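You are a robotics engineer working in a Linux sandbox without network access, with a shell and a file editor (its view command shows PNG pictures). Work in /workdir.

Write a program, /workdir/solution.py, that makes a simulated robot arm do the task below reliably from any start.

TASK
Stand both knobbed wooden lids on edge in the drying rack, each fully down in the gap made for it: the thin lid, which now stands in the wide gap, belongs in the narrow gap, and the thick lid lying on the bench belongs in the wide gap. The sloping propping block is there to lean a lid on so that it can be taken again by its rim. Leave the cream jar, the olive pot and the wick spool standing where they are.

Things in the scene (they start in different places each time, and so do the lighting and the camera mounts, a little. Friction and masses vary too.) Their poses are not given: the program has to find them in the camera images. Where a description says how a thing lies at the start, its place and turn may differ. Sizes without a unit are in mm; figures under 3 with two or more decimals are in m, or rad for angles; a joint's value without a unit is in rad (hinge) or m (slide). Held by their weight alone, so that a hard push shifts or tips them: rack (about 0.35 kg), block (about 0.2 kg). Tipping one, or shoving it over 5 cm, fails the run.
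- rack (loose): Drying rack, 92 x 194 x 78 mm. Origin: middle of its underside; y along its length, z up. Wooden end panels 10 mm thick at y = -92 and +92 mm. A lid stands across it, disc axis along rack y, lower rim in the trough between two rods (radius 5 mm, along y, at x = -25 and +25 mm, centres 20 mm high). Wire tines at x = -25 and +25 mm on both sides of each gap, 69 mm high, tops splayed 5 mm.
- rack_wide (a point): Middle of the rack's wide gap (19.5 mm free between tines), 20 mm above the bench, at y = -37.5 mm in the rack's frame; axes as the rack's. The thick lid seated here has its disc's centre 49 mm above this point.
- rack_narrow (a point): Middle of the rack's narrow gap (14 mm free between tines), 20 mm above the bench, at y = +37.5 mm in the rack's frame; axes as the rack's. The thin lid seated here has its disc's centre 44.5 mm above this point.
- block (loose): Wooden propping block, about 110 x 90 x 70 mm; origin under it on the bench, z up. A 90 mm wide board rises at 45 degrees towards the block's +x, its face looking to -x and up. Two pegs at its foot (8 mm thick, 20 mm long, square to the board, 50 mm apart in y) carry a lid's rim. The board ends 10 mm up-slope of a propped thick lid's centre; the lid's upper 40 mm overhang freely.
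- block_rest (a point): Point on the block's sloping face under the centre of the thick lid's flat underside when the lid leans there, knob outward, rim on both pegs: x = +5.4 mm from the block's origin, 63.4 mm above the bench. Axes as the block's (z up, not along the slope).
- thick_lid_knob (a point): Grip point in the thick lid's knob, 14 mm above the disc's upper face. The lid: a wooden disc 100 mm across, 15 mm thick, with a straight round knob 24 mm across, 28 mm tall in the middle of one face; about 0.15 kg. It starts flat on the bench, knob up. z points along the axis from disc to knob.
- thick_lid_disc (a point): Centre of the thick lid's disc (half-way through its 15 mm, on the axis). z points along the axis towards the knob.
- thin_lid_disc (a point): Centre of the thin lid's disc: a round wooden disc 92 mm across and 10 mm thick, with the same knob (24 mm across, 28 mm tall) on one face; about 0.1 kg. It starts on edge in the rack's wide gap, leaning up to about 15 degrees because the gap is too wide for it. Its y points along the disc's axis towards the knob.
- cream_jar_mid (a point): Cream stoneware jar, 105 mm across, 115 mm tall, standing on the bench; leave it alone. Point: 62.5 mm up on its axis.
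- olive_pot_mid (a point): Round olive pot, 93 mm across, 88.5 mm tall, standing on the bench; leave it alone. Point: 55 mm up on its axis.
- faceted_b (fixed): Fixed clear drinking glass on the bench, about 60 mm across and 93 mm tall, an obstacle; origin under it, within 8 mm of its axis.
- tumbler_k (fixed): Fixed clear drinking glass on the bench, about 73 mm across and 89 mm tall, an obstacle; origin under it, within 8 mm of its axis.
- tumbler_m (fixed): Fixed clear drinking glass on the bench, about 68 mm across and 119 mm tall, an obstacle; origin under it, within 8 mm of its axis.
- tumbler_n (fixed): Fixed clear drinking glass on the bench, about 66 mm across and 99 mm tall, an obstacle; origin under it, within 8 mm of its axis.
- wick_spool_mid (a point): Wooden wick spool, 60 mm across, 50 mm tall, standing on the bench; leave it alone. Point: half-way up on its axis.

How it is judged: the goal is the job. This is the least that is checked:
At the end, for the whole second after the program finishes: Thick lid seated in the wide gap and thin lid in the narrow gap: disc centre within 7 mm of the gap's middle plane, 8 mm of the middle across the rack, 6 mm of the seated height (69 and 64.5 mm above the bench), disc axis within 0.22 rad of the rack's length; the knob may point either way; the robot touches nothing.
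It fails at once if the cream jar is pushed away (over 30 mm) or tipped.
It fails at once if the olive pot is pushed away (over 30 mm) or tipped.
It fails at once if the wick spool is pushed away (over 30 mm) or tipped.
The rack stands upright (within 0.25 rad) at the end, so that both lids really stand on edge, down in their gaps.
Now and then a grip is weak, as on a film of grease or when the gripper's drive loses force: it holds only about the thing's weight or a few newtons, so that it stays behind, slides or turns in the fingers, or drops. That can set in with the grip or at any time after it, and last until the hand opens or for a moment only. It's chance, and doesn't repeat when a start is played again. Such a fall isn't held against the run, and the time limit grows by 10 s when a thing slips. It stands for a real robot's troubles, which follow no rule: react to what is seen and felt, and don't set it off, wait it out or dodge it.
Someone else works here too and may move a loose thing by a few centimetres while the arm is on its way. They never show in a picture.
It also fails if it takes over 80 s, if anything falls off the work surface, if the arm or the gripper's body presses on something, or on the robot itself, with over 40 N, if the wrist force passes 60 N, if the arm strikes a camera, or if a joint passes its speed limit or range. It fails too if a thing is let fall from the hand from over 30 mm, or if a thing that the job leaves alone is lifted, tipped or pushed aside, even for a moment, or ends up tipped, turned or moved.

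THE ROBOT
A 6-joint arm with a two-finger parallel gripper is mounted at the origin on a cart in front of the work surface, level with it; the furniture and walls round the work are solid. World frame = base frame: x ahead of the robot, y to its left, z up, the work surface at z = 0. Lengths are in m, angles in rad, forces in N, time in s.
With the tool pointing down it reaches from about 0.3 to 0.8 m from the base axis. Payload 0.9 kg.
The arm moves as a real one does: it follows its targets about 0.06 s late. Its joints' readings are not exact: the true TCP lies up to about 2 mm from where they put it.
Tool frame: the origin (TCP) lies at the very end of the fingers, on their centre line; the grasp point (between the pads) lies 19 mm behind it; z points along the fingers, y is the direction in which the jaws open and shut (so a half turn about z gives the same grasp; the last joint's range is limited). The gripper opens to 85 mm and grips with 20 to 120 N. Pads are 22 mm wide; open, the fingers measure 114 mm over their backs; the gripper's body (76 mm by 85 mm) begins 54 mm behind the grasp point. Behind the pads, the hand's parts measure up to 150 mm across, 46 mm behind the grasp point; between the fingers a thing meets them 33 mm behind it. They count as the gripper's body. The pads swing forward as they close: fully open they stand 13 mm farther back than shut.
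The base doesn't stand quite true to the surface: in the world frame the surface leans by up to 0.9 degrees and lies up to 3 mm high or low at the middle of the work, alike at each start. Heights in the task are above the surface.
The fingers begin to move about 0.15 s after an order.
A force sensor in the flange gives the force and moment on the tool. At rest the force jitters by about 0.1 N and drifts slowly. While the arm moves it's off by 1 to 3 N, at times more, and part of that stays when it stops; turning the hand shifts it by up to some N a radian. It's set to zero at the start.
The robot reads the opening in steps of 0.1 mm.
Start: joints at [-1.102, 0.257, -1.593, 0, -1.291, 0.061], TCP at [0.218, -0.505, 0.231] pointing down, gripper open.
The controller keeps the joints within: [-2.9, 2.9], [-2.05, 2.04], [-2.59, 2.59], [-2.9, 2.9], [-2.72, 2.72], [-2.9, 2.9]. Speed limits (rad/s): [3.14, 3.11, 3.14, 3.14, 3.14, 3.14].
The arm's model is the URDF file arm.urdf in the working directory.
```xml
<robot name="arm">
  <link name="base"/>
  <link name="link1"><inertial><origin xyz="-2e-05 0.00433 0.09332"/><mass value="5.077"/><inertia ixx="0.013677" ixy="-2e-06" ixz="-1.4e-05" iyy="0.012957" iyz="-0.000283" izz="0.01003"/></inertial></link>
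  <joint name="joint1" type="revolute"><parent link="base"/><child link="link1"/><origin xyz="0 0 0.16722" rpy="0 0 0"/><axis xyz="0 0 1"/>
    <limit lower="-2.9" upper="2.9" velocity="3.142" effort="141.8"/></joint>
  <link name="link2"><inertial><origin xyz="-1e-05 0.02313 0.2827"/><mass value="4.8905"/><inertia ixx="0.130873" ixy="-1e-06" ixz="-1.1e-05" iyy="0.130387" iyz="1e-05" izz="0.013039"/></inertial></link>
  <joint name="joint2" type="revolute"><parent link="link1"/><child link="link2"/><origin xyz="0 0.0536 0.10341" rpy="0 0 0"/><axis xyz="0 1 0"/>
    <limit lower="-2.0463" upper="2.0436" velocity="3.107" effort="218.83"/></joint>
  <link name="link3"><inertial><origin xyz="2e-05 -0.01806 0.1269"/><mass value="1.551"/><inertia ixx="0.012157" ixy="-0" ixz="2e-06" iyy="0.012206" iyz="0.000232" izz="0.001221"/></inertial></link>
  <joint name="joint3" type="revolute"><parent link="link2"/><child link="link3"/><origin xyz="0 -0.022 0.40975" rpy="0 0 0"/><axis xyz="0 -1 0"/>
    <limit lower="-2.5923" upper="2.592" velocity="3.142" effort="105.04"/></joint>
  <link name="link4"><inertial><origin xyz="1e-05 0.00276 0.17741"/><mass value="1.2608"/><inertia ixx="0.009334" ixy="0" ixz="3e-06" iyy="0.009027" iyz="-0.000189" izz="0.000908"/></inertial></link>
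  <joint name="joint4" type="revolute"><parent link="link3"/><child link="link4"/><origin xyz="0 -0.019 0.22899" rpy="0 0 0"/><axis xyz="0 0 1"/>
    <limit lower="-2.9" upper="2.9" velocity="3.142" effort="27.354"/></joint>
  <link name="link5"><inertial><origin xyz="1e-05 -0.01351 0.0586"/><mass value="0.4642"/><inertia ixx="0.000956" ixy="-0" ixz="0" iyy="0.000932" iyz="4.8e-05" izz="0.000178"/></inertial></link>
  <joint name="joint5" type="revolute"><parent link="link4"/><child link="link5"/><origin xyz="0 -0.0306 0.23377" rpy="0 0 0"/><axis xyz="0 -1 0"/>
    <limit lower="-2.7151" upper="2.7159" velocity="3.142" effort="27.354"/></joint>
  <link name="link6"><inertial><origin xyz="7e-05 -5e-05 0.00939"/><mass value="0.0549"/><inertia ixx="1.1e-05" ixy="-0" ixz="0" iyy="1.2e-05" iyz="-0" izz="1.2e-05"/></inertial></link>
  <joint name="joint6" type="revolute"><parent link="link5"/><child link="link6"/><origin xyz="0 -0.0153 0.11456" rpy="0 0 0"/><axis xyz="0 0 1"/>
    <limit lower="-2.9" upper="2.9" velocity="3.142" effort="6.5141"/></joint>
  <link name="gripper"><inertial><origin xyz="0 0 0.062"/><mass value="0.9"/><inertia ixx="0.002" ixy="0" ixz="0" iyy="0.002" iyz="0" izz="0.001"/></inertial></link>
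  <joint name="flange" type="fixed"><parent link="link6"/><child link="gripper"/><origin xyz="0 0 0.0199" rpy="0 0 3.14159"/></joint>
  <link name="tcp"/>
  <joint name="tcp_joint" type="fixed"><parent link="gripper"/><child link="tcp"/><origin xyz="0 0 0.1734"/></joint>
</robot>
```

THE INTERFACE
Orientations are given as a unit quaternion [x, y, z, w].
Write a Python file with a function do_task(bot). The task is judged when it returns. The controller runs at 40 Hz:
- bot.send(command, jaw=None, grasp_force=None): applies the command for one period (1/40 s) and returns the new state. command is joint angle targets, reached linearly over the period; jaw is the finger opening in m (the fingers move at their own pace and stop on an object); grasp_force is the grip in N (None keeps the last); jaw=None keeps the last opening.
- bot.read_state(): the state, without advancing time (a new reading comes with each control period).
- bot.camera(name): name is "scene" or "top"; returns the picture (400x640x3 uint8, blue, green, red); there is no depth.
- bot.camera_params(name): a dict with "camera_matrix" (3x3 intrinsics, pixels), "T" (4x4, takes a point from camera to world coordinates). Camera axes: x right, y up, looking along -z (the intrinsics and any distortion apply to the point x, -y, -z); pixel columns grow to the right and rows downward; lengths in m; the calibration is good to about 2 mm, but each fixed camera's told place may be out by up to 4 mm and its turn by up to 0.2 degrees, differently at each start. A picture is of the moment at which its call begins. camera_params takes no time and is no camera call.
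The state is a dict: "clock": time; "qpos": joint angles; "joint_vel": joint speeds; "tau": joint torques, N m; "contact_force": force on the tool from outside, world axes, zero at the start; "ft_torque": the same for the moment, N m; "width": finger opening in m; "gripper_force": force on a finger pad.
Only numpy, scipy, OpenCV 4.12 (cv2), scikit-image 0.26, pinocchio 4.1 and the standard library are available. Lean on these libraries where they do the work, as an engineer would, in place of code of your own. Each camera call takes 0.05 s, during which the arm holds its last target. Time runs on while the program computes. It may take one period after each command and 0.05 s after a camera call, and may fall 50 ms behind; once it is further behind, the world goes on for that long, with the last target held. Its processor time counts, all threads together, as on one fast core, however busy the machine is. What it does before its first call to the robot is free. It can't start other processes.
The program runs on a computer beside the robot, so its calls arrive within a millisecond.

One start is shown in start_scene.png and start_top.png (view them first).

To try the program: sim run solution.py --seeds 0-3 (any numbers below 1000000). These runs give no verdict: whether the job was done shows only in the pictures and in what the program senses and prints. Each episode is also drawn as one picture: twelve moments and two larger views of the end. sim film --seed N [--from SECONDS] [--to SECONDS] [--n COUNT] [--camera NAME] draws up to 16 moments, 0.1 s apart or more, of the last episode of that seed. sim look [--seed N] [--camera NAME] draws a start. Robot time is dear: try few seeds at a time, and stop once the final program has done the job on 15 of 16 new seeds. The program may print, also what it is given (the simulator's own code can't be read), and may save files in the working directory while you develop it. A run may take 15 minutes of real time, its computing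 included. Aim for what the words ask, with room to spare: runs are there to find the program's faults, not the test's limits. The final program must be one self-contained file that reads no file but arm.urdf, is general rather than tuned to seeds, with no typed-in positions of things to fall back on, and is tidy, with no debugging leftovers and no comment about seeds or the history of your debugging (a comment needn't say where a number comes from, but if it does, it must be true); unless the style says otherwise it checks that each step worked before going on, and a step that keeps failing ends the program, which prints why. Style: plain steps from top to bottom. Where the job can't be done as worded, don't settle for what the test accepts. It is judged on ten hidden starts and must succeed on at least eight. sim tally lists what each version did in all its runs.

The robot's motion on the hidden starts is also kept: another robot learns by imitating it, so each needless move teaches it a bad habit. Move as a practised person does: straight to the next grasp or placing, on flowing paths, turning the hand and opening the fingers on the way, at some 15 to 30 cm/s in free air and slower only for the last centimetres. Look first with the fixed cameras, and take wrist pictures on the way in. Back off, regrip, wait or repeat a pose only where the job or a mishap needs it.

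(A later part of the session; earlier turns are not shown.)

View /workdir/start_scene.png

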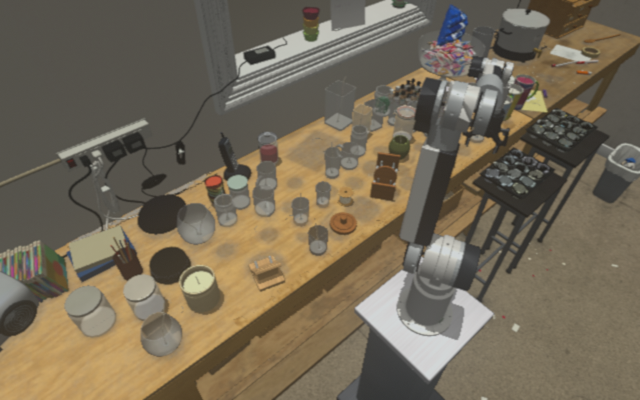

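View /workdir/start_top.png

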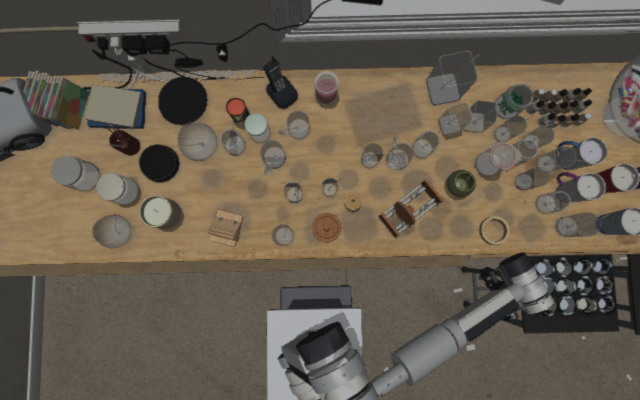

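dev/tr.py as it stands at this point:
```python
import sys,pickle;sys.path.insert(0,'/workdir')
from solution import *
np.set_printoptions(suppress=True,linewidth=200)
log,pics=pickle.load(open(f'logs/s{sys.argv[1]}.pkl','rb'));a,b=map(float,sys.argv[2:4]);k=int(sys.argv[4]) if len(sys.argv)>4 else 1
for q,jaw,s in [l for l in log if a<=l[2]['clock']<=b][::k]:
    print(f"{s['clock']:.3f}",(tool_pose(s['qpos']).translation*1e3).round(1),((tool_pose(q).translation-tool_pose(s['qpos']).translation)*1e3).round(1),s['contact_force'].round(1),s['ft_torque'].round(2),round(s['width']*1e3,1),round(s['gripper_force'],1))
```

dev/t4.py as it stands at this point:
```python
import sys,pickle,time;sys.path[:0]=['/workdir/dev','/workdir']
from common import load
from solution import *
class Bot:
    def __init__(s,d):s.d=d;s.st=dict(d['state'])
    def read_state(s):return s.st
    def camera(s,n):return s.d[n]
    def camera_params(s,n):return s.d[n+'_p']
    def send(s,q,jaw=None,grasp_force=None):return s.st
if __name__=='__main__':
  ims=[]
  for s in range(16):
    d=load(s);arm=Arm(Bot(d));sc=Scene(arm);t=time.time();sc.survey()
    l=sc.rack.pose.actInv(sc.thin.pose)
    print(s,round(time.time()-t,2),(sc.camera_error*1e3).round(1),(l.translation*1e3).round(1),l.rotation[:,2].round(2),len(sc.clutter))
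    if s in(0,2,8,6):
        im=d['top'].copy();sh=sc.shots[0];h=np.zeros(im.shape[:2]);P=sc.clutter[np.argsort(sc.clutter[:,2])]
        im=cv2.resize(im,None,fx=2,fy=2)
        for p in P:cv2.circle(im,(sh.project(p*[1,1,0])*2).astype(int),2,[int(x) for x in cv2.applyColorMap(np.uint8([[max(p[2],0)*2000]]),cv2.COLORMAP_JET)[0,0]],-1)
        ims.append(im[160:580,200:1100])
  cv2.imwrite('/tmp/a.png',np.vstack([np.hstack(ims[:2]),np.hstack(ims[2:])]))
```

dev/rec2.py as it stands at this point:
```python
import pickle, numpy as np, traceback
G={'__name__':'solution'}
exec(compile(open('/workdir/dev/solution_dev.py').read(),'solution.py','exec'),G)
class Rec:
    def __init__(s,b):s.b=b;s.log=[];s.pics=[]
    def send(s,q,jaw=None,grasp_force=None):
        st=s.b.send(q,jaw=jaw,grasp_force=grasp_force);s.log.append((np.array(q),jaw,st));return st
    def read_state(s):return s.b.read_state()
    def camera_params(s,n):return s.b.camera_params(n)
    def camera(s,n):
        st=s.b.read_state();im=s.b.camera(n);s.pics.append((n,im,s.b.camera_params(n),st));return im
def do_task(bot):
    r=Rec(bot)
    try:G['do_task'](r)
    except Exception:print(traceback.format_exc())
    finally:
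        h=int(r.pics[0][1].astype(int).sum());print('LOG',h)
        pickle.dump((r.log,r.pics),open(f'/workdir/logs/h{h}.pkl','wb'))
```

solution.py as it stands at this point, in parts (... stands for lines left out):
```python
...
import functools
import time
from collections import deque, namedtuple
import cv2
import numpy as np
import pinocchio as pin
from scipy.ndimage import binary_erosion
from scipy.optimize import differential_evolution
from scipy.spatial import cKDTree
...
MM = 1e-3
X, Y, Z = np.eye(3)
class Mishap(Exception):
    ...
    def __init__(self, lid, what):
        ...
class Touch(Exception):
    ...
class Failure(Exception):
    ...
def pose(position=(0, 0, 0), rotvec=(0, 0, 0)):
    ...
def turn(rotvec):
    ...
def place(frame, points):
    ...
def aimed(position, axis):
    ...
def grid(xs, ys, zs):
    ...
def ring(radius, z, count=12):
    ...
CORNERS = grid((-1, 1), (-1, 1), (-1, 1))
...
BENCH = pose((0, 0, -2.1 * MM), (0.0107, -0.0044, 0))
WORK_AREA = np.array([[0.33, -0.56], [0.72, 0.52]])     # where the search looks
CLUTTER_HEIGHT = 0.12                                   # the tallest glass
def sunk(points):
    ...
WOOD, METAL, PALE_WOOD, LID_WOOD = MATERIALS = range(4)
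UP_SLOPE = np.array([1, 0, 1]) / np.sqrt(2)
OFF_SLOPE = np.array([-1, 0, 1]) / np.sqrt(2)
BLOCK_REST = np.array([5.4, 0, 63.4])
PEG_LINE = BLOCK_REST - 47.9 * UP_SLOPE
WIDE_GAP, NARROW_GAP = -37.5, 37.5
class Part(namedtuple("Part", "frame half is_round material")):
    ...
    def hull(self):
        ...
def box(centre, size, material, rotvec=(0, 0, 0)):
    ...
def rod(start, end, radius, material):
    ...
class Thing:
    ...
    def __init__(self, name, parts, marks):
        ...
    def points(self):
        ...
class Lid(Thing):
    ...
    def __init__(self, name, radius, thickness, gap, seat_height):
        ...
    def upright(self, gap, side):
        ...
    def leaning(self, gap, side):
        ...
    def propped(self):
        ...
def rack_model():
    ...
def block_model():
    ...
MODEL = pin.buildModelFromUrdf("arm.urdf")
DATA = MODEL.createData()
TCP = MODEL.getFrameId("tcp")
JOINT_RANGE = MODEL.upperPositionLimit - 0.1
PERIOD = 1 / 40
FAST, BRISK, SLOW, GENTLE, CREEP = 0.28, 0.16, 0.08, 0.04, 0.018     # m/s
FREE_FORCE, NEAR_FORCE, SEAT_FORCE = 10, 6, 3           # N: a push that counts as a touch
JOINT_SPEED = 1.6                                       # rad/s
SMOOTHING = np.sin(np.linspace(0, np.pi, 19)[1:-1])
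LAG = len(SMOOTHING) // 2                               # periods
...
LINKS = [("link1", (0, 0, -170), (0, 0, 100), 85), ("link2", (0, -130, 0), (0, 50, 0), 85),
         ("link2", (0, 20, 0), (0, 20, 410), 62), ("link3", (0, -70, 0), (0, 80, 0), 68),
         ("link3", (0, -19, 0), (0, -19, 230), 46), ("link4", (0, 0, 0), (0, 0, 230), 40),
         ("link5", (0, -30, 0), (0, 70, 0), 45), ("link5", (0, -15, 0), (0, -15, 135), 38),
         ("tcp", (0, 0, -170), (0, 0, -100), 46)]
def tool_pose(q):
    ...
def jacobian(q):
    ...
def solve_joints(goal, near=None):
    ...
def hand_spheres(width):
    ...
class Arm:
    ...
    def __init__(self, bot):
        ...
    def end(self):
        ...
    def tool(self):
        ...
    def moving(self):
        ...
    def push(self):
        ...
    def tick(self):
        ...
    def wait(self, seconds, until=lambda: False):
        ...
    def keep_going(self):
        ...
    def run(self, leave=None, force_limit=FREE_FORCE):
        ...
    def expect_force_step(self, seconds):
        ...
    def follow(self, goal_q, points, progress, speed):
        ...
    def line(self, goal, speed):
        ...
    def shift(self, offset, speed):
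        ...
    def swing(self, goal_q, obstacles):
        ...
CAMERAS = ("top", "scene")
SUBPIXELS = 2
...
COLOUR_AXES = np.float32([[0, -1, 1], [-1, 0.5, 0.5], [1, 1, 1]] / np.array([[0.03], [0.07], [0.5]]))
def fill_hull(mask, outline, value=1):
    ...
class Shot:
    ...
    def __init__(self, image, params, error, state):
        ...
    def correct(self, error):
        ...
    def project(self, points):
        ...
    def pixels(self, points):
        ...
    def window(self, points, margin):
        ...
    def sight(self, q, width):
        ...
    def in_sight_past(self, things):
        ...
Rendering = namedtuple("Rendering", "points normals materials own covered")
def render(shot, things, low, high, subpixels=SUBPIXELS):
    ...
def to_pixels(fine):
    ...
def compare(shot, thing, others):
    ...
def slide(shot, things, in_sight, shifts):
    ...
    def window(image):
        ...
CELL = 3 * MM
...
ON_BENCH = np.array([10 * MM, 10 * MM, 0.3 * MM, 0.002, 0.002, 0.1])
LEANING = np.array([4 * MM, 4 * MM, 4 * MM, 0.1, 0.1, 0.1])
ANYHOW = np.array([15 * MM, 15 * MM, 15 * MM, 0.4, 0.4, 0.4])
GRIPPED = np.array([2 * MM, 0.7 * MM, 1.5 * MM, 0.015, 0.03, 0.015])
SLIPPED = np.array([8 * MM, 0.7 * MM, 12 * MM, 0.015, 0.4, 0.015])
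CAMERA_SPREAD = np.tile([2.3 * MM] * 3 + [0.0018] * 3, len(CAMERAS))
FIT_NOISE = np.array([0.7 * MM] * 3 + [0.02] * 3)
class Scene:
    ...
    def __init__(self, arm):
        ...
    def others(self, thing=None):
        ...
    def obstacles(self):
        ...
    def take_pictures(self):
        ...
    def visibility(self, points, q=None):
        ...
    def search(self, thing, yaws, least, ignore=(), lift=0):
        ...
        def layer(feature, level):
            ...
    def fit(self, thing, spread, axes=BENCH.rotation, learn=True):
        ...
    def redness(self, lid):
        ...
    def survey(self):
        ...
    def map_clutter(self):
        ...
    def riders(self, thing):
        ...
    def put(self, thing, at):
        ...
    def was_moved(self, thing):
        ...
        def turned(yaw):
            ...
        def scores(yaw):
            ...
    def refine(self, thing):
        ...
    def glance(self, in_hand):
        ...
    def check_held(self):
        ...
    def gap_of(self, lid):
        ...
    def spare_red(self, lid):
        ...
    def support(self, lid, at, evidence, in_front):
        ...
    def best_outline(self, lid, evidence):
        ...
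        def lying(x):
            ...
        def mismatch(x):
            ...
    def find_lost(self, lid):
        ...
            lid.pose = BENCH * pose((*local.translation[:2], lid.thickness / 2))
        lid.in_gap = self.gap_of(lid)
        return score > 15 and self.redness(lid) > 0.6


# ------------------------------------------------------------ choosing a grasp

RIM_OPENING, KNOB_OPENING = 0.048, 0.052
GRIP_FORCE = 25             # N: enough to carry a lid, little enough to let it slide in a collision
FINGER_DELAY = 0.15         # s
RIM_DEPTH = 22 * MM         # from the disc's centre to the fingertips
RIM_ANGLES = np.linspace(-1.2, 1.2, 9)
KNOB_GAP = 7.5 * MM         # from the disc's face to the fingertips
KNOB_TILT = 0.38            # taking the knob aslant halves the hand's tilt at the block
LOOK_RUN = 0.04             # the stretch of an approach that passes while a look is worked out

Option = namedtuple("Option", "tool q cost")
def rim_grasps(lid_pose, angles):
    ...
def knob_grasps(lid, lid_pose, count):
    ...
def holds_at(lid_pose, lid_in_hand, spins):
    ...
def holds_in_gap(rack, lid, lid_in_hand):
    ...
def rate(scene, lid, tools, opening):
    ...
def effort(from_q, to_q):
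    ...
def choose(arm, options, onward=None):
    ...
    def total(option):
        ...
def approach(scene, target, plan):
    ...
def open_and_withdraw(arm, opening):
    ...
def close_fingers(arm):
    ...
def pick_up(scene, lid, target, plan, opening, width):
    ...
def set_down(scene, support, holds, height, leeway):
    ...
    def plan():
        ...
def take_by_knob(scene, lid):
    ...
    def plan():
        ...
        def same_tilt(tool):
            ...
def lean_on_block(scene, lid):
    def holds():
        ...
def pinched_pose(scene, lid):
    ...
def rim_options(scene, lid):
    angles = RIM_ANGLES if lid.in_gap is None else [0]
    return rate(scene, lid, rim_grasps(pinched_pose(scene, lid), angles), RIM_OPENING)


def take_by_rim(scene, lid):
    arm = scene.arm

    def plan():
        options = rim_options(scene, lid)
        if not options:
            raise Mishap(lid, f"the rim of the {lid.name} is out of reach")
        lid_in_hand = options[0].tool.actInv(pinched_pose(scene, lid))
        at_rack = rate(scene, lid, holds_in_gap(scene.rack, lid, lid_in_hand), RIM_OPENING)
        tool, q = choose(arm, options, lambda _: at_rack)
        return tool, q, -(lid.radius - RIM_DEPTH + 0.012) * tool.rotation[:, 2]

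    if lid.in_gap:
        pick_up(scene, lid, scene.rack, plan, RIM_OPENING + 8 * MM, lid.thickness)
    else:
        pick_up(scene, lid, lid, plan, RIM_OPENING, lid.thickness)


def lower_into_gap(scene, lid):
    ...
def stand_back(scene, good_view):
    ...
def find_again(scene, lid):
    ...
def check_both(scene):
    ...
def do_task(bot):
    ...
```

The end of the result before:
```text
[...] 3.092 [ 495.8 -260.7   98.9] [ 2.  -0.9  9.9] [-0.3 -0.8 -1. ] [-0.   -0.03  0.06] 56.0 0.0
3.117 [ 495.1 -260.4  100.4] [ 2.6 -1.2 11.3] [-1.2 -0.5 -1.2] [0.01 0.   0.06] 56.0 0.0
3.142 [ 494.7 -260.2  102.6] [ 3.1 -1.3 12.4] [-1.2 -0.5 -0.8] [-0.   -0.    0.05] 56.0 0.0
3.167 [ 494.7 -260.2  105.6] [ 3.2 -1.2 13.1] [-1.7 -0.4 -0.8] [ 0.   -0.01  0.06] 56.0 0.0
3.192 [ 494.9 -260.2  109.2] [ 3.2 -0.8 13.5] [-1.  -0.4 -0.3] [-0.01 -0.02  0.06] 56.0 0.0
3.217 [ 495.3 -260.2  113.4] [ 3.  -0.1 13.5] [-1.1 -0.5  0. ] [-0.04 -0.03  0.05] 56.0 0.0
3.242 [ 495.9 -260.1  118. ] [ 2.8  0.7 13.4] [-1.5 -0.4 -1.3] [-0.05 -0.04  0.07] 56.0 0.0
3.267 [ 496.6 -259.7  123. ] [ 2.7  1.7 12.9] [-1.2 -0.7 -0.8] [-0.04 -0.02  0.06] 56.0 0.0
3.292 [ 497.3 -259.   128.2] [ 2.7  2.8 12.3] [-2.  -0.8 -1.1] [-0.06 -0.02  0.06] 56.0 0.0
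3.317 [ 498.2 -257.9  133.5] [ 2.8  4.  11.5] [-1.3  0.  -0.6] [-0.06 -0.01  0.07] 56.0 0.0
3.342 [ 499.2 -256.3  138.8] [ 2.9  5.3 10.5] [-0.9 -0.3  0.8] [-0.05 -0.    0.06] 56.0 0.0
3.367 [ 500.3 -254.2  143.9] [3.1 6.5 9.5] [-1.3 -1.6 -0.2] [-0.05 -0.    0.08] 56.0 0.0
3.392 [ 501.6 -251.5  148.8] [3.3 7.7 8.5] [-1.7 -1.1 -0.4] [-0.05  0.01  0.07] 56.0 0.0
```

```bash
cd /workdir && sim tally | tail -2; python3 dev/tr.py 107 18.9 19.8 1;  python3 dev/tr.py 107 22.4 26 3; cat > dev/t12.py <<'E'
from t4 import *
for seed in sys.argv[1:]:
    log,pics=pickle.load(open(f'logs/s{seed}.pkl','rb'))
    d=dict(state=pics[0][3],top=pics[0][1],top_p=pics[0][2],scene=pics[1][1],scene_p=pics[1][2])
    arm=Arm(Bot(d));sc=Scene(arm);sc.survey();sc.thin.pose=sc.thick.pose=None
    B,R=sc.block.pose,sc.rack.pose
    sc.shots=[Shot(im,p,e,st) for (n,im,p,st),e in zip(pics[-2:],sc.camera_error.reshape(2,6))]
    sc.fit(sc.block,ON_BENCH,learn=False);D=B.actInv(sc.block.pose)
    print(seed,'block',(D.translation*1e3).round(1),np.degrees(pin.log3(D.rotation)[2]).round(1))
E
python3 dev/t12.py 107 4 5 7 8 9 10 11 0 1 3
```

```text
version 6, solution.py as it stands: 10 runs, on seeds 100-109; peak wrist force 23 N, highest fall 0 mm, largest shift of a thing to be left alone 4 mm
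version 7, dev/rec2.py: 1 runs, on seeds 107; peak wrist force 23 N, highest fall 0 mm, largest shift of a thing to be left alone 1 mm
18.900 [506.2 220.4  97.4] [-0.1 -0.  -1.8] [-2.2 -0.  -0.7] [ 0.   -0.51  0.13] 22.8 24.6
18.925 [506.2 220.4  96.4] [-0.1 -0.  -1.9] [-2.1 -0.1 -0.8] [ 0.01 -0.51  0.12] 22.8 24.6
18.950 [506.2 220.4  95.4] [-0.1 -0.  -1.9] [-2.8 -0.2 -0.7] [ 0.01 -0.51  0.14] 22.8 24.6
18.975 [506.2 220.4  94.4] [-0.1 -0.  -1.9] [-2.7 -0.3 -0.4] [ 0.02 -0.51  0.13] 22.8 24.6
19.000 [506.2 220.4  93.4] [-0.1 -0.  -1.9] [-2.6 -0.3 -0.4] [ 0.   -0.51  0.12] 22.8 24.6
19.025 [506.2 220.4  92.4] [-0.1 -0.  -1.8] [-2.3 -0.2 -0.7] [ 0.02 -0.51  0.12] 22.8 24.6
19.050 [506.2 220.4  91.4] [-0.1 -0.  -1.7] [-2.4  0.1 -0.9] [ 0.03 -0.51  0.13] 22.8 24.6
19.075 [506.1 220.4  90.4] [-0.1 -0.  -1.7] [-2.6 -0.1 -0.6] [ 0.01 -0.51  0.13] 22.8 24.6
19.100 [506.1 220.4  89.5] [-0.   0.  -1.6] [-2.3 -0.1 -0.6] [ 0.   -0.51  0.13] 22.8 24.6
19.125 [506.1 220.4  88.6] [-0.   0.  -1.4] [-2.7 -0.3 -0.9] [ 0.   -0.52  0.13] 22.8 24.6
19.150 [506.1 220.4  87.7] [-0.   0.  -1.3] [-2.9 -0.5 -1.2] [-0.   -0.51  0.13] 22.8 24.6
19.175 [506.1 220.4  86.9] [ 0.   0.  -1.2] [-3.7  0.2  0. ] [ 0.11 -0.23  0.08] 22.8 24.6
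19.200 [505.9 220.3  86.2] [ 0.2  0.1 -1.2] [-3.  -0.3 -0.6] [ 0.04 -0.3   0.11] 22.8 24.6
19.225 [505.9 220.3  85.6] [ 0.2  0.1 -1.1] [-2.5  0.4  1.7] [ 0.13 -0.24  0.08] 22.8 24.9
19.250 [505.9 220.4  85.2] [ 0.1  0.  -1.4] [-1.3  2.1 10.5] [ 0.52  0.33 -0.09] 22.9 25.5
19.275 [506.  220.4  85.1] [-0.  -0.   0.1] [ 0.4  2.5 14.6] [ 0.6   0.4  -0.14] 22.9 25.9
19.400 [505.9 220.4  85.1] [ 0.  -0.1  0.1] [ 0.3  1.6 13.4] [ 0.44  0.26 -0.08] 22.9 25.8
19.425 [505.9 220.4  85.1] [ 0.  -0.1  0.1] [ 0.2  1.8 13.3] [ 0.43  0.26 -0.08] 22.9 25.8
19.450 [505.9 220.4  85.1] [ 0.  -0.1  0.1] [ 0.3  1.6 13.3] [ 0.43  0.26 -0.07] 22.9 25.8
19.475 [505.9 220.4  85.1] [ 0.  -0.1  0.1] [ 0.2  1.4 13.4] [ 0.43  0.27 -0.06] 22.9 25.8
19.500 [505.9 220.4  85.1] [ 0.  -0.1  0.1] [ 0.4  1.8 13.3] [ 0.43  0.26 -0.07] 22.9 25.8
19.525 [505.9 220.4  85.1] [ 0.  -0.1  0.1] [ 0.2  1.7 13.4] [ 0.43  0.26 -0.07] 22.9 25.8
19.550 [505.8 220.3  84.9] [0.2 0.  0.4] [-3.9 -0.1  0.9] [ 0.02 -0.28  0.14] 25.3 0.0
19.575 [505.8 220.3  84.9] [0.2 0.  0.3] [-3.  -0.3  1.3] [ 0.01 -0.31  0.14] 28.8 0.0
19.600 [505.7 220.3  84.9] [0.2 0.  0.4] [-2.8 -0.3  0.5] [-0.   -0.34  0.14] 32.4 0.0
19.625 [505.8 220.3  84.9] [0.2 0.  0.4] [-2.7 -0.3  0.9] [ 0.01 -0.35  0.14] 36.2 0.0
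19.650 [505.7 220.3  84.9] [0.3 0.  0.6] [-2.7 -0.1  0.6] [ 0.   -0.35  0.14] 39.9 0.0
19.675 [505.8 220.3  84.9] [0.5 0.  0.9] [-2.8 -0.2  0.8] [ 0.02 -0.35  0.13] 43.6 0.0
19.700 [505.8 220.3  84.9] [ 0.7 -0.   1.4] [-2.6 -0.3  0.8] [ 0.01 -0.35  0.14] 46.9 0.0
19.725 [505.7 220.3  84.9] [ 1.1 -0.1  2.2] [-2.8 -0.2  0.5] [ 0.01 -0.35  0.13] 47.8 0.0
19.750 [505.8 220.3  84.9] [ 1.7 -0.1  3.2] [-2.6 -0.2  0.5] [ 0.   -0.36  0.14] 47.9 0.0
19.775 [505.7 220.3  85.2] [ 2.4 -0.2  4.2] [-2.7 -0.4 -0.2] [-0.   -0.36  0.13] 48.0 0.0
19.800 [505.8 220.3  86. ] [ 3.2 -0.3  4.9] [-3.3 -0.3 -0.3] [-0.02 -0.35  0.14] 48.0 0.0
22.400 [460.  229.6  99.4] [ 3.5  0.2 -1.1] [-2.   5.5 -1.5] [ 0.01  0.37 -0.03] 48.0 0.0
22.475 [464.7 228.   96.2] [ 3.1 -0.3 -1.4] [-2.1  5.3 -1.6] [-0.    0.37 -0.02] 48.0 0.0
22.550 [469.1 226.1  93. ] [ 2.6 -0.4 -1.4] [-1.9  5.7 -2.3] [ 0.    0.36 -0.03] 48.0 0.0
22.625 [473.  224.3  90.1] [ 1.9 -0.1 -0.9] [-2.7  5.9 -2.1] [ 0.01  0.36 -0.03] 48.0 0.0
22.700 [475.7 222.9  87.8] [ 1.1  0.3 -0.3] [-2.2  5.4 -2.3] [ 0.01  0.36 -0.04] 48.0 0.0
22.775 [477.4 222.1  86.6] [0.4 0.6 0.1] [-2.2  5.4 -2.2] [-0.    0.35 -0.04] 48.0 0.0
22.950 [478.  222.1  86.4] [-0.   0.4  0.2] [-2.5  5.6 -2.2] [ 0.01  0.36 -0.04] 27.2 0.0
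23.025 [478.  222.2  86.4] [-0.   0.4  0.2] [-3.4  5.4 -2.6] [ 0.03  0.46 -0.07] 15.9 0.1
23.100 [478.  222.2  86.4] [-0.   0.4  0.3] [-2.7  5.3 -2.3] [-0.02  0.39 -0.05] 14.6 29.8
23.175 [478.  222.2  86.4] [-0.   0.4  1.4] [-2.7  5.3 -2.3] [-0.02  0.4  -0.06] 14.6 29.8
23.250 [478.  222.2  86.8] [0.  0.4 4.6] [-2.   6.1 -4.3] [0.17 0.66 0.01] 14.6 29.7
23.325 [477.7 221.8  89.7] [0.4 0.9 8.2] [-2.6  5.4 -4.3] [ 0.17  0.72 -0.04] 14.6 29.7
23.400 [478.1 221.5  97.8] [0.2 1.2 9.6] [-1.6  4.5 -4.5] [ 0.17  0.66 -0.04] 14.6 29.7
23.475 [478.5 221.9 108.9] [-0.2  0.8  9.9] [-1.5  5.7 -4.7] [ 0.16  0.65 -0.01] 14.6 29.7
23.550 [478.6 222.1 121.4] [-0.3  0.3 10.2] [-1.8  5.6 -3.6] [ 0.17  0.64 -0.02] 14.6 29.7
23.625 [478.7 221.9 134.9] [-0.3 -0.8 11.2] [-2.9  5.  -4.2] [ 0.19  0.65 -0.01] 14.6 29.7
23.700 [478.9 221.2 150.3] [-0.3 -3.9 11.9] [-2.1  6.1 -4. ] [ 0.18  0.69 -0.01] 14.6 29.7
23.775 [479.7 218.9 167.9] [-0.5 -9.2 10.9] [-1.6  7.  -3.4] [0.21 0.64 0.04] 14.6 29.7
23.850 [480.4 210.8 185.3] [ -0.6 -13.3   8.5] [-1.9  7.3 -2.9] [0.18 0.63 0.01] 14.6 29.7
23.925 [481.  197.2 200.2] [ -0.5 -15.9   5.1] [-2.8  7.5 -2.4] [0.17 0.55 0.02] 14.6 29.8
24.000 [480.9 178.6 209.5] [  0.4 -16.2   2.8] [-1.9  4.9 -2.3] [ 0.16  0.6  -0.08] 14.6 29.8
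24.075 [481.1 158.1 214.5] [  0.9 -16.1   1.3] [ 0.9  5.3 -2.2] [ 0.19  0.6  -0.1 ] 14.6 29.8
24.150 [482.1 137.3 216.9] [  0.7 -16.2   0.1] [-0.2  7.  -1.4] [ 0.24  0.57 -0.11] 14.6 29.7
24.225 [482.9 116.1 217.2] [  0.5 -16.1  -0.2] [-1.1  6.4 -2.5] [ 0.27  0.55 -0.14] 14.6 29.7
24.300 [483.8  94.8 216.9] [  0.4 -16.    0.1] [-0.5  6.2 -2.5] [ 0.32  0.51 -0.15] 14.6 29.7
24.375 [484.6  73.6 216.6] [  0.3 -15.8   0.3] [ 1.5  5.9 -1.9] [ 0.36  0.49 -0.14] 14.6 29.7
24.450 [485.4  52.5 216.8] [  0.1 -15.7   0.1] [ 0.8  5.8 -2.2] [ 0.39  0.45 -0.15] 14.6 29.7
24.525 [486.3  31.5 217.9] [ -0.1 -15.7  -1.1] [ 0.9  4.3 -1.8] [ 0.41  0.4  -0.16] 14.6 29.7
24.600 [487.3  10.4 219.1] [ -0.4 -15.7  -2.3] [ 1.1  3.5 -1.2] [ 0.4   0.35 -0.18] 14.6 29.7
24.675 [488.1 -10.7 219.4] [ -0.6 -15.6  -2.6] [1.  3.9 0.2] [ 0.4   0.31 -0.18] 14.6 29.7
24.750 [488.9 -31.8 219.3] [ -0.7 -15.4  -2.6] [ 0.3  4.5 -2.4] [ 0.41  0.26 -0.17] 14.6 29.6
24.825 [489.6 -52.9 219.3] [ -0.7 -15.2  -2.6] [-0.2  2.6 -0.8] [ 0.41  0.23 -0.15] 14.6 29.6
24.900 [490.4 -74.  219.3] [ -0.8 -15.1  -2.7] [ 2.   2.8 -1.5] [ 0.39  0.2  -0.13] 14.6 29.6
24.975 [491.2 -95.1 219.3] [ -0.9 -14.9  -2.7] [0.3 1.3 0.3] [ 0.37  0.15 -0.13] 14.6 29.6
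25.050 [ 492.  -116.2  219.3] [ -0.9 -14.8  -2.8] [1.3 4.7 0. ] [ 0.33  0.11 -0.12] 14.6 29.6
25.125 [ 492.8 -137.3  219.3] [ -0.9 -14.6  -2.8] [ 0.7  2.2 -0.6] [ 0.31  0.09 -0.09] 14.6 29.6
25.200 [ 493.6 -158.4  219.3] [ -1.  -14.4  -3.2] [ 0.8  1.4 -0.5] [ 0.26  0.07 -0.07] 14.6 29.6
25.275 [ 494.4 -179.5  218.8] [ -1.  -14.1  -4.1] [ 1.2 -0.  -2.7] [ 0.22  0.06 -0.05] 14.6 29.6
25.350 [ 495.3 -200.4  217.2] [ -1.  -13.4  -6. ] [-0.2  0.4 -0.9] [ 0.17  0.05 -0.03] 14.6 29.6
25.425 [ 496.1 -220.7  213. ] [ -1.1 -11.4  -8.7] [-0.4  0.5 -0.6] [ 0.1   0.03 -0.01] 14.6 29.6
25.500 [ 496.7 -238.7  205. ] [ -1.2  -7.7 -10.4] [-1.6 -0.7  0.2] [0.01 0.01 0.02] 14.6 29.6
25.575 [ 496.7 -252.3  194.1] [ -0.9  -3.5 -10. ] [-0.4 -1.2 -0.9] [-0.03  0.02  0.04] 14.6 29.6
25.700 [ 495.1 -258.9  180.9] [ 0.7 -1.4 -6.4] [-0.8 -0.1 -0.9] [0.1  0.   0.05] 14.6 29.6
25.825 [ 495.8 -260.1  172.8] [-0.  -1.5 -6.2] [-1.7  0.1 -0.7] [0.08 0.04 0.06] 14.6 29.6
25.900 [ 498.  -261.4  167.4] [-2.2 -0.4 -7.1] [-1.1 -0.2 -1.4] [ 0.01 -0.05  0.07] 14.6 29.6
25.975 [ 498.5 -261.8  160.9] [-2.6  0.  -6.6] [-0.9  0.2 -0.6] [ 0.04 -0.02  0.05] 14.6 29.6
107 block [-0.8  0.4  0. ] -0.1
4 block [ 6.3 -0.1  0. ] -2.5
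5 block [-1.3 -0.6  0. ] -1.0
7 block [1.  0.9 0. ] 0.1
8 block [-2.2  0.6  0. ] 0.1
9 block [ 0.2  0.1 -0. ] 0.0
10 block [0.1 0.1 0. ] 0.1
11 block [ 3.3 -0.   0. ] -0.2
0 block [3.4 0.8 0. ] 1.9
1 block [1.9 0.1 0. ] 0.0
3 block [-0.5  1.3  0. ] 0.7
```

```bash
cd /workdir && python3 dev/tr.py 4 22.9 24.5 1; grep -A22 "^seed 11: ran" logs/all.log | grep -v search | cut -c1-150
```

```text
22.908 [ 503.3 -303.6  110.6] [-0.3  0.1 -3.7] [ 5.4 -2.2 -1.8] [-0.17 -0.5   0.04] 23.1 24.6
22.933 [ 503.3 -303.6  108.7] [-0.3  0.1 -3.5] [ 4.8 -2.3 -2.3] [-0.16 -0.5   0.05] 23.1 24.6
22.958 [ 503.2 -303.5  106.9] [-0.2  0.  -3.2] [ 5.3 -2.1 -2.2] [-0.17 -0.5   0.06] 23.1 24.6
22.983 [ 503.2 -303.5  105.2] [-0.2  0.  -2.9] [ 4.6 -2.5 -2.1] [-0.16 -0.49  0.04] 23.1 24.6
23.008 [ 503.1 -303.5  103.6] [-0.1  0.  -2.7] [ 4.8 -1.5 -2. ] [-0.16 -0.5   0.04] 23.1 24.6
23.033 [ 503.1 -303.5  102.1] [-0.1 -0.  -2.5] [ 5.  -1.6 -1.7] [-0.16 -0.49  0.04] 23.1 24.6
23.058 [ 503.  -303.5  100.7] [-0.1 -0.  -2.3] [ 4.7 -2.  -1.8] [-0.17 -0.5   0.04] 23.1 24.6
23.083 [ 503.  -303.5   99.4] [-0.1 -0.  -2.1] [ 4.2 -1.9 -1.9] [-0.17 -0.49  0.05] 23.1 24.6
23.108 [ 503.  -303.5   98.2] [-0. -0. -2.] [ 4.6 -1.9 -1.9] [-0.16 -0.49  0.04] 23.1 24.6
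23.133 [ 503.  -303.5   97. ] [-0.  -0.  -1.9] [ 4.5 -1.8 -1.9] [-0.17 -0.49  0.04] 23.1 24.6
23.158 [ 503.  -303.5   96. ] [-0.   0.  -1.8] [ 4.7 -1.8 -1.9] [-0.17 -0.49  0.05] 23.1 24.6
23.183 [ 503.  -303.5   94.9] [-0.   0.  -1.8] [ 4.8 -1.6 -2. ] [-0.17 -0.49  0.05] 23.1 24.6
23.208 [ 503.  -303.5   93.9] [-0.1  0.  -1.8] [ 4.8 -1.4 -1.6] [-0.17 -0.47  0.05] 23.1 24.6
23.233 [ 503.  -303.5   93. ] [-0.1  0.  -1.9] [ 4.8 -1.5 -1.3] [-0.16 -0.48  0.05] 23.1 24.6
23.258 [ 503.1 -303.5   92. ] [-0.1  0.  -1.9] [ 4.7 -1.9 -1.4] [-0.17 -0.49  0.04] 23.1 24.6
23.283 [ 503.1 -303.5   91. ] [-0.1  0.  -1.9] [ 5.  -1.7 -1.4] [-0.16 -0.48  0.04] 23.1 24.6
23.308 [ 503.1 -303.5   90.1] [-0.1  0.1 -2. ] [ 4.8 -1.7 -1.8] [-0.17 -0.48  0.05] 23.1 24.6
23.333 [ 503.1 -303.5   89.1] [-0.1  0.1 -2. ] [ 5.  -1.9 -2. ] [-0.17 -0.49  0.05] 23.1 24.6
23.358 [ 503.1 -303.5   88.1] [-0.1  0.1 -1.9] [ 5.  -1.5 -1.6] [-0.17 -0.49  0.05] 23.1 24.6
23.383 [ 503.1 -303.5   87.1] [-0.1  0.  -1.9] [ 4.7 -2.3 -2.1] [-0.17 -0.49  0.05] 23.1 24.6
23.408 [ 503.  -303.5   86.1] [-0.1  0.  -1.9] [ 5.  -1.9 -1.8] [-0.16 -0.49  0.04] 23.1 24.6
23.433 [ 503.  -303.5   85. ] [-0.1  0.  -1.8] [ 4.9 -1.8 -1.6] [-0.17 -0.49  0.05] 23.1 24.6
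23.458 [ 503.  -303.5   84.1] [-0.1  0.  -1.7] [ 4.7 -2.  -1.8] [-0.16 -0.48  0.05] 23.1 24.6
23.483 [ 503.  -303.5   83.1] [-0.   0.  -1.6] [ 4.7 -2.  -1.8] [-0.17 -0.5   0.05] 23.1 24.6
23.508 [ 503.  -303.5   82.2] [-0.   0.  -1.5] [ 5.1 -2.  -1.8] [-0.17 -0.5   0.04] 23.1 24.6
23.533 [ 503.  -303.5   81.4] [-0.1  0.  -1.4] [ 5.5 -1.8 -0.5] [-0.19 -0.54  0.05] 23.1 24.7
23.558 [ 503.1 -303.6   80.6] [-0.2  0.1 -1.3] [ 5.6 -1.9 -1.1] [-0.19 -0.52  0.06] 23.1 24.7
23.583 [ 503.2 -303.6   79.9] [-0.2  0.1 -1.3] [ 5.7 -2.2 -0.6] [-0.18 -0.53  0.05] 23.1 24.7
23.608 [ 503.2 -303.6   79.3] [-0.2  0.1 -1.3] [ 5.5 -2.2 -0.7] [-0.17 -0.54  0.04] 23.1 24.7
23.633 [ 503.2 -303.6   78.7] [-0.3  0.1 -1.2] [ 5.8 -2.1 -0.7] [-0.16 -0.54  0.04] 23.1 24.7
23.658 [ 503.2 -303.6   78.1] [-0.3  0.1 -1.2] [ 5.3 -2.4 -0.3] [-0.16 -0.52  0.04] 23.1 24.7
23.683 [ 503.2 -303.6   77.5] [-0.2  0.1 -1.1] [ 5.5 -2.2  0.2] [-0.16 -0.52  0.04] 23.1 24.7
23.708 [ 503.2 -303.6   77. ] [-0.2  0.1 -1.1] [ 5.4 -2.5 -0.3] [-0.16 -0.52  0.05] 23.1 24.7
23.733 [ 503.2 -303.6   76.5] [-0.2  0.1 -1. ] [ 5.8 -2.4  0.3] [-0.16 -0.52  0.04] 23.1 24.7
23.758 [ 503.1 -303.6   76. ] [-0.2  0.1 -1. ] [ 5.5 -2.3 -0.2] [-0.16 -0.52  0.04] 23.1 24.7
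23.783 [ 503.1 -303.5   75.6] [-0.2  0.1 -1. ] [ 5.7 -2.3 -0.3] [-0.16 -0.52  0.05] 23.1 24.7
23.808 [ 503.1 -303.5   75.1] [-0.2  0.1 -1. ] [ 5.6 -2.6 -0.1] [-0.16 -0.52  0.05] 23.1 24.7
23.833 [ 503.1 -303.5   74.6] [-0.2  0.1 -1. ] [ 5.9 -2.3  0.3] [-0.16 -0.52  0.04] 23.1 24.7
23.858 [ 503.1 -303.5   74.3] [-0.1  0.1 -1. ] [ 6.7 -1.7  4.6] [ 0.04 -0.3  -0.03] 23.1 25.2
23.883 [ 503.1 -303.5   74.1] [0.  0.  0.1] [ 8.  -1.2  9.1] [ 0.22 -0.24 -0.1 ] 23.1 25.6
24.008 [ 503.1 -303.5   74.1] [-0.  -0.   0.1] [ 7.2 -1.7  7. ] [ 0.05 -0.26 -0.03] 23.1 25.4
24.033 [ 503.1 -303.5   74.1] [-0.  -0.   0.1] [ 7.  -1.9  7. ] [ 0.05 -0.25 -0.03] 23.1 25.4
24.058 [ 503.1 -303.5   74.1] [-0.  -0.   0.1] [ 7.1 -1.9  7.1] [ 0.05 -0.25 -0.04] 23.1 25.4
24.083 [ 503.1 -303.5   74.1] [-0.  -0.   0.1] [ 7.1 -1.9  7. ] [ 0.04 -0.26 -0.03] 23.1 25.4
24.108 [ 503.1 -303.5   74.1] [-0.  -0.   0.1] [ 7.3 -1.8  7. ] [ 0.04 -0.25 -0.04] 23.1 25.4
24.133 [ 503.1 -303.5   74.1] [-0.  -0.   0.1] [ 7.2 -1.9  6.8] [ 0.04 -0.26 -0.03] 23.1 25.4
24.158 [ 503.  -303.4   74. ] [ 0.1 -0.1  0.3] [ 4.5 -1.5 -0.8] [-0.11 -0.35  0.05] 25.4 0.0
24.183 [ 503.  -303.4   74. ] [ 0.1 -0.1  0.3] [ 4.8 -1.7 -0. ] [-0.13 -0.37  0.05] 28.9 0.0
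24.208 [ 502.9 -303.4   73.9] [ 0.2 -0.1  0.3] [ 4.6 -1.9 -0.6] [-0.13 -0.37  0.05] 32.5 0.0
24.233 [ 503.  -303.4   73.9] [ 0.2 -0.1  0.4] [ 4.8 -2.1 -0.1] [-0.13 -0.38  0.05] 36.3 0.0
24.258 [ 502.9 -303.4   73.9] [ 0.2 -0.1  0.5] [ 4.6 -1.8 -0.5] [-0.13 -0.38  0.05] 40.0 0.0
24.283 [ 502.9 -303.4   73.9] [ 0.4 -0.2  0.9] [ 4.7 -1.8 -0.4] [-0.13 -0.38  0.04] 43.7 0.0
24.308 [ 502.9 -303.4   73.9] [ 0.6 -0.3  1.4] [ 4.8 -1.8 -0.3] [-0.13 -0.37  0.05] 47.0 0.0
24.333 [ 502.9 -303.4   73.9] [ 0.9 -0.4  2.2] [ 4.5 -1.6 -0.4] [-0.13 -0.38  0.04] 47.8 0.0
24.358 [ 502.9 -303.4   73.9] [ 1.4 -0.5  3.2] [ 5.  -1.9 -0.8] [-0.15 -0.39  0.05] 48.0 0.0
24.383 [ 502.8 -303.4   74.2] [ 2.1 -0.8  4.3] [ 4.4 -1.5 -1.4] [-0.12 -0.37  0.05] 48.0 0.0
24.408 [ 502.8 -303.4   75.1] [ 2.8 -1.   5.1] [ 4.6 -1.7 -1.5] [-0.12 -0.37  0.05] 48.0 0.0
24.433 [ 503.1 -303.5   76.4] [ 3.4 -1.2  5.8] [ 4.8 -1.9 -2.2] [-0.13 -0.37  0.05] 48.0 0.0
24.458 [ 503.7 -303.8   78.1] [ 3.7 -1.2  6.3] [ 4.9 -1.7 -2.2] [-0.12 -0.39  0.04] 48.0 0.0
24.483 [ 504.6 -304.2   80.3] [ 3.9 -1.1  6.8] [ 5.1 -1.8 -2.6] [-0.14 -0.39  0.04] 48.0 0.0
seed 11: ran (26.17 s, 0.35 s of it while the program computed)
  peaks (forces smoothed over 0.04 s; joint_speed as a share of its limit): {'wrist_N': 10.73, 'joint_speed': 0.5}
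  printed:
        chose q [ 0.52  0.44 -1.68  0.01 -1.01  0.33] spare 54 room 16 tilt 1
        refine rack: [ 0.1 -0.2 -0. ] turn [-0.  -0.  -0.1] vis [0.62 1.  ] t=3.74
        grip: width 9.4 force 29.7 push [-0.4  0.4  2.7] t=5.02
        chose q [ 0.39  0.41 -1.73  0.01 -1.    0.2 ] spare 60 room 24 tilt 1
        held vis [0.28 0.67] red 0.673076868057251
        held: shift [-0.8  0.2  2.6] turn 0.8
        held tight: shift [-0.5  0.   0. ] cam [ 0.2 -0.1 -0.2  0.2 -0.3  0.1  0.2  0.5  0.3 -0.1 -0.2  0.3]
        refine rack: [-0.1  0.1 -0. ] turn [-0.   0.   0.2] vis [0.46 1.  ] t=6.32
        set down: short -0.0 push [-3.5 -0.2 12.5] t=7.74
    The thin lid is down in its gap at 8.1 s.
        chose q [-0.2   0.56 -1.75 -0.07 -1.2  -0.16] spare 41 room 20 tilt 22
```

```bash
cd /workdir && python3 - <<'E'
for f in ('solution.py','dev/solution_dev.py'):
    s=open(f).read()
    def rep(a,b):
        global s
        assert s.count(a)==1,(a,s.count(a)); s=s.replace(a,b)
    rep('''RIM_OPENING, KNOB_OPENING = 0.048, 0.052
''','''RIM_OPENING, KNOB_OPENING = 0.048, 0.052
GAP_OPENING = 0.072         # wide enough to pass the rim of a lid that leans in its gap
''')
    rep('''    angles = RIM_ANGLES if lid.in_gap is None else [0]
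    return rate(scene, lid, rim_grasps(pinched_pose(scene, lid), angles), RIM_OPENING)
''','''    angles, opening = ([0], GAP_OPENING) if lid.in_gap else (RIM_ANGLES, RIM_OPENING)
    return rate(scene, lid, rim_grasps(pinched_pose(scene, lid), angles), opening)
''')
    rep("plan, RIM_OPENING + 8 * MM, lid.thickness","plan, GAP_OPENING, lid.thickness")
    open(f,'w').write(s)
E
cat > dev/t13.py <<'E'
from t4 import *
for s in range(16):
    arm=Arm(Bot(load(s)));sc=Scene(arm);sc.survey()
    o=rim_options(sc,sc.thin);P=sc.rack.pose.actInv(sc.thin.pose)
    top=place(P,sc.thin.cloud);top=top[top[:,2]>.085]
    print(s,len(o),[round(x.cost,2) for x in o],'rim reach',round(np.abs(top[:,1]*1e3+37.5).max(),1))
E
python3 dev/t13.py; sim run solution.py --seeds 107 2>&1 | tee -a logs/final.log
```

```text
0 2 [np.float64(0.11), np.float64(0.11)] rim reach 22.5
1 2 [np.float64(0.11), np.float64(0.11)] rim reach 22.6
2 2 [np.float64(0.12), np.float64(0.12)] rim reach 18.0
3 2 [np.float64(0.12), np.float64(0.12)] rim reach 22.6
4 1 [np.float64(0.12)] rim reach 22.5
5 2 [np.float64(0.12), np.float64(0.12)] rim reach 14.8
6 1 [np.float64(0.11)] rim reach 19.4
7 2 [np.float64(0.12), np.float64(0.12)] rim reach 17.7
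8 2 [np.float64(0.12), np.float64(0.12)] rim reach 20.9
9 2 [np.float64(0.12), np.float64(0.12)] rim reach 21.1
10 1 [np.float64(0.12)] rim reach 25.1
11 1 [np.float64(0.11)] rim reach 18.0
12 2 [np.float64(0.12), np.float64(0.12)] rim reach 20.2
13 2 [np.float64(0.12), np.float64(0.12)] rim reach 16.8
14 2 [np.float64(0.11), np.float64(0.11)] rim reach 19.1
15 2 [np.float64(0.11), np.float64(0.11)] rim reach 17.5
seed 107: ran (23.66 s, 0.41 s of it while the program computed)
  peaks (forces smoothed over 0.04 s; joint_speed as a share of its limit): {'wrist_N': 12.94, 'joint_speed': 0.5}
  printed:
    The thin lid is down in its gap at 6.7 s.
    The thick lid is down in its gap at 21.3 s.
    The thin lid is seen [-2.1  2.2 -1.7] mm from its seat (across, along, up).
    The thick lid is seen [0.1 0.  0.3] mm from its seat (across, along, up).
    Both lids stand in their gaps.
seed 107 drawn, picture: /workdir/pics/film_52_107.png
1 run
```

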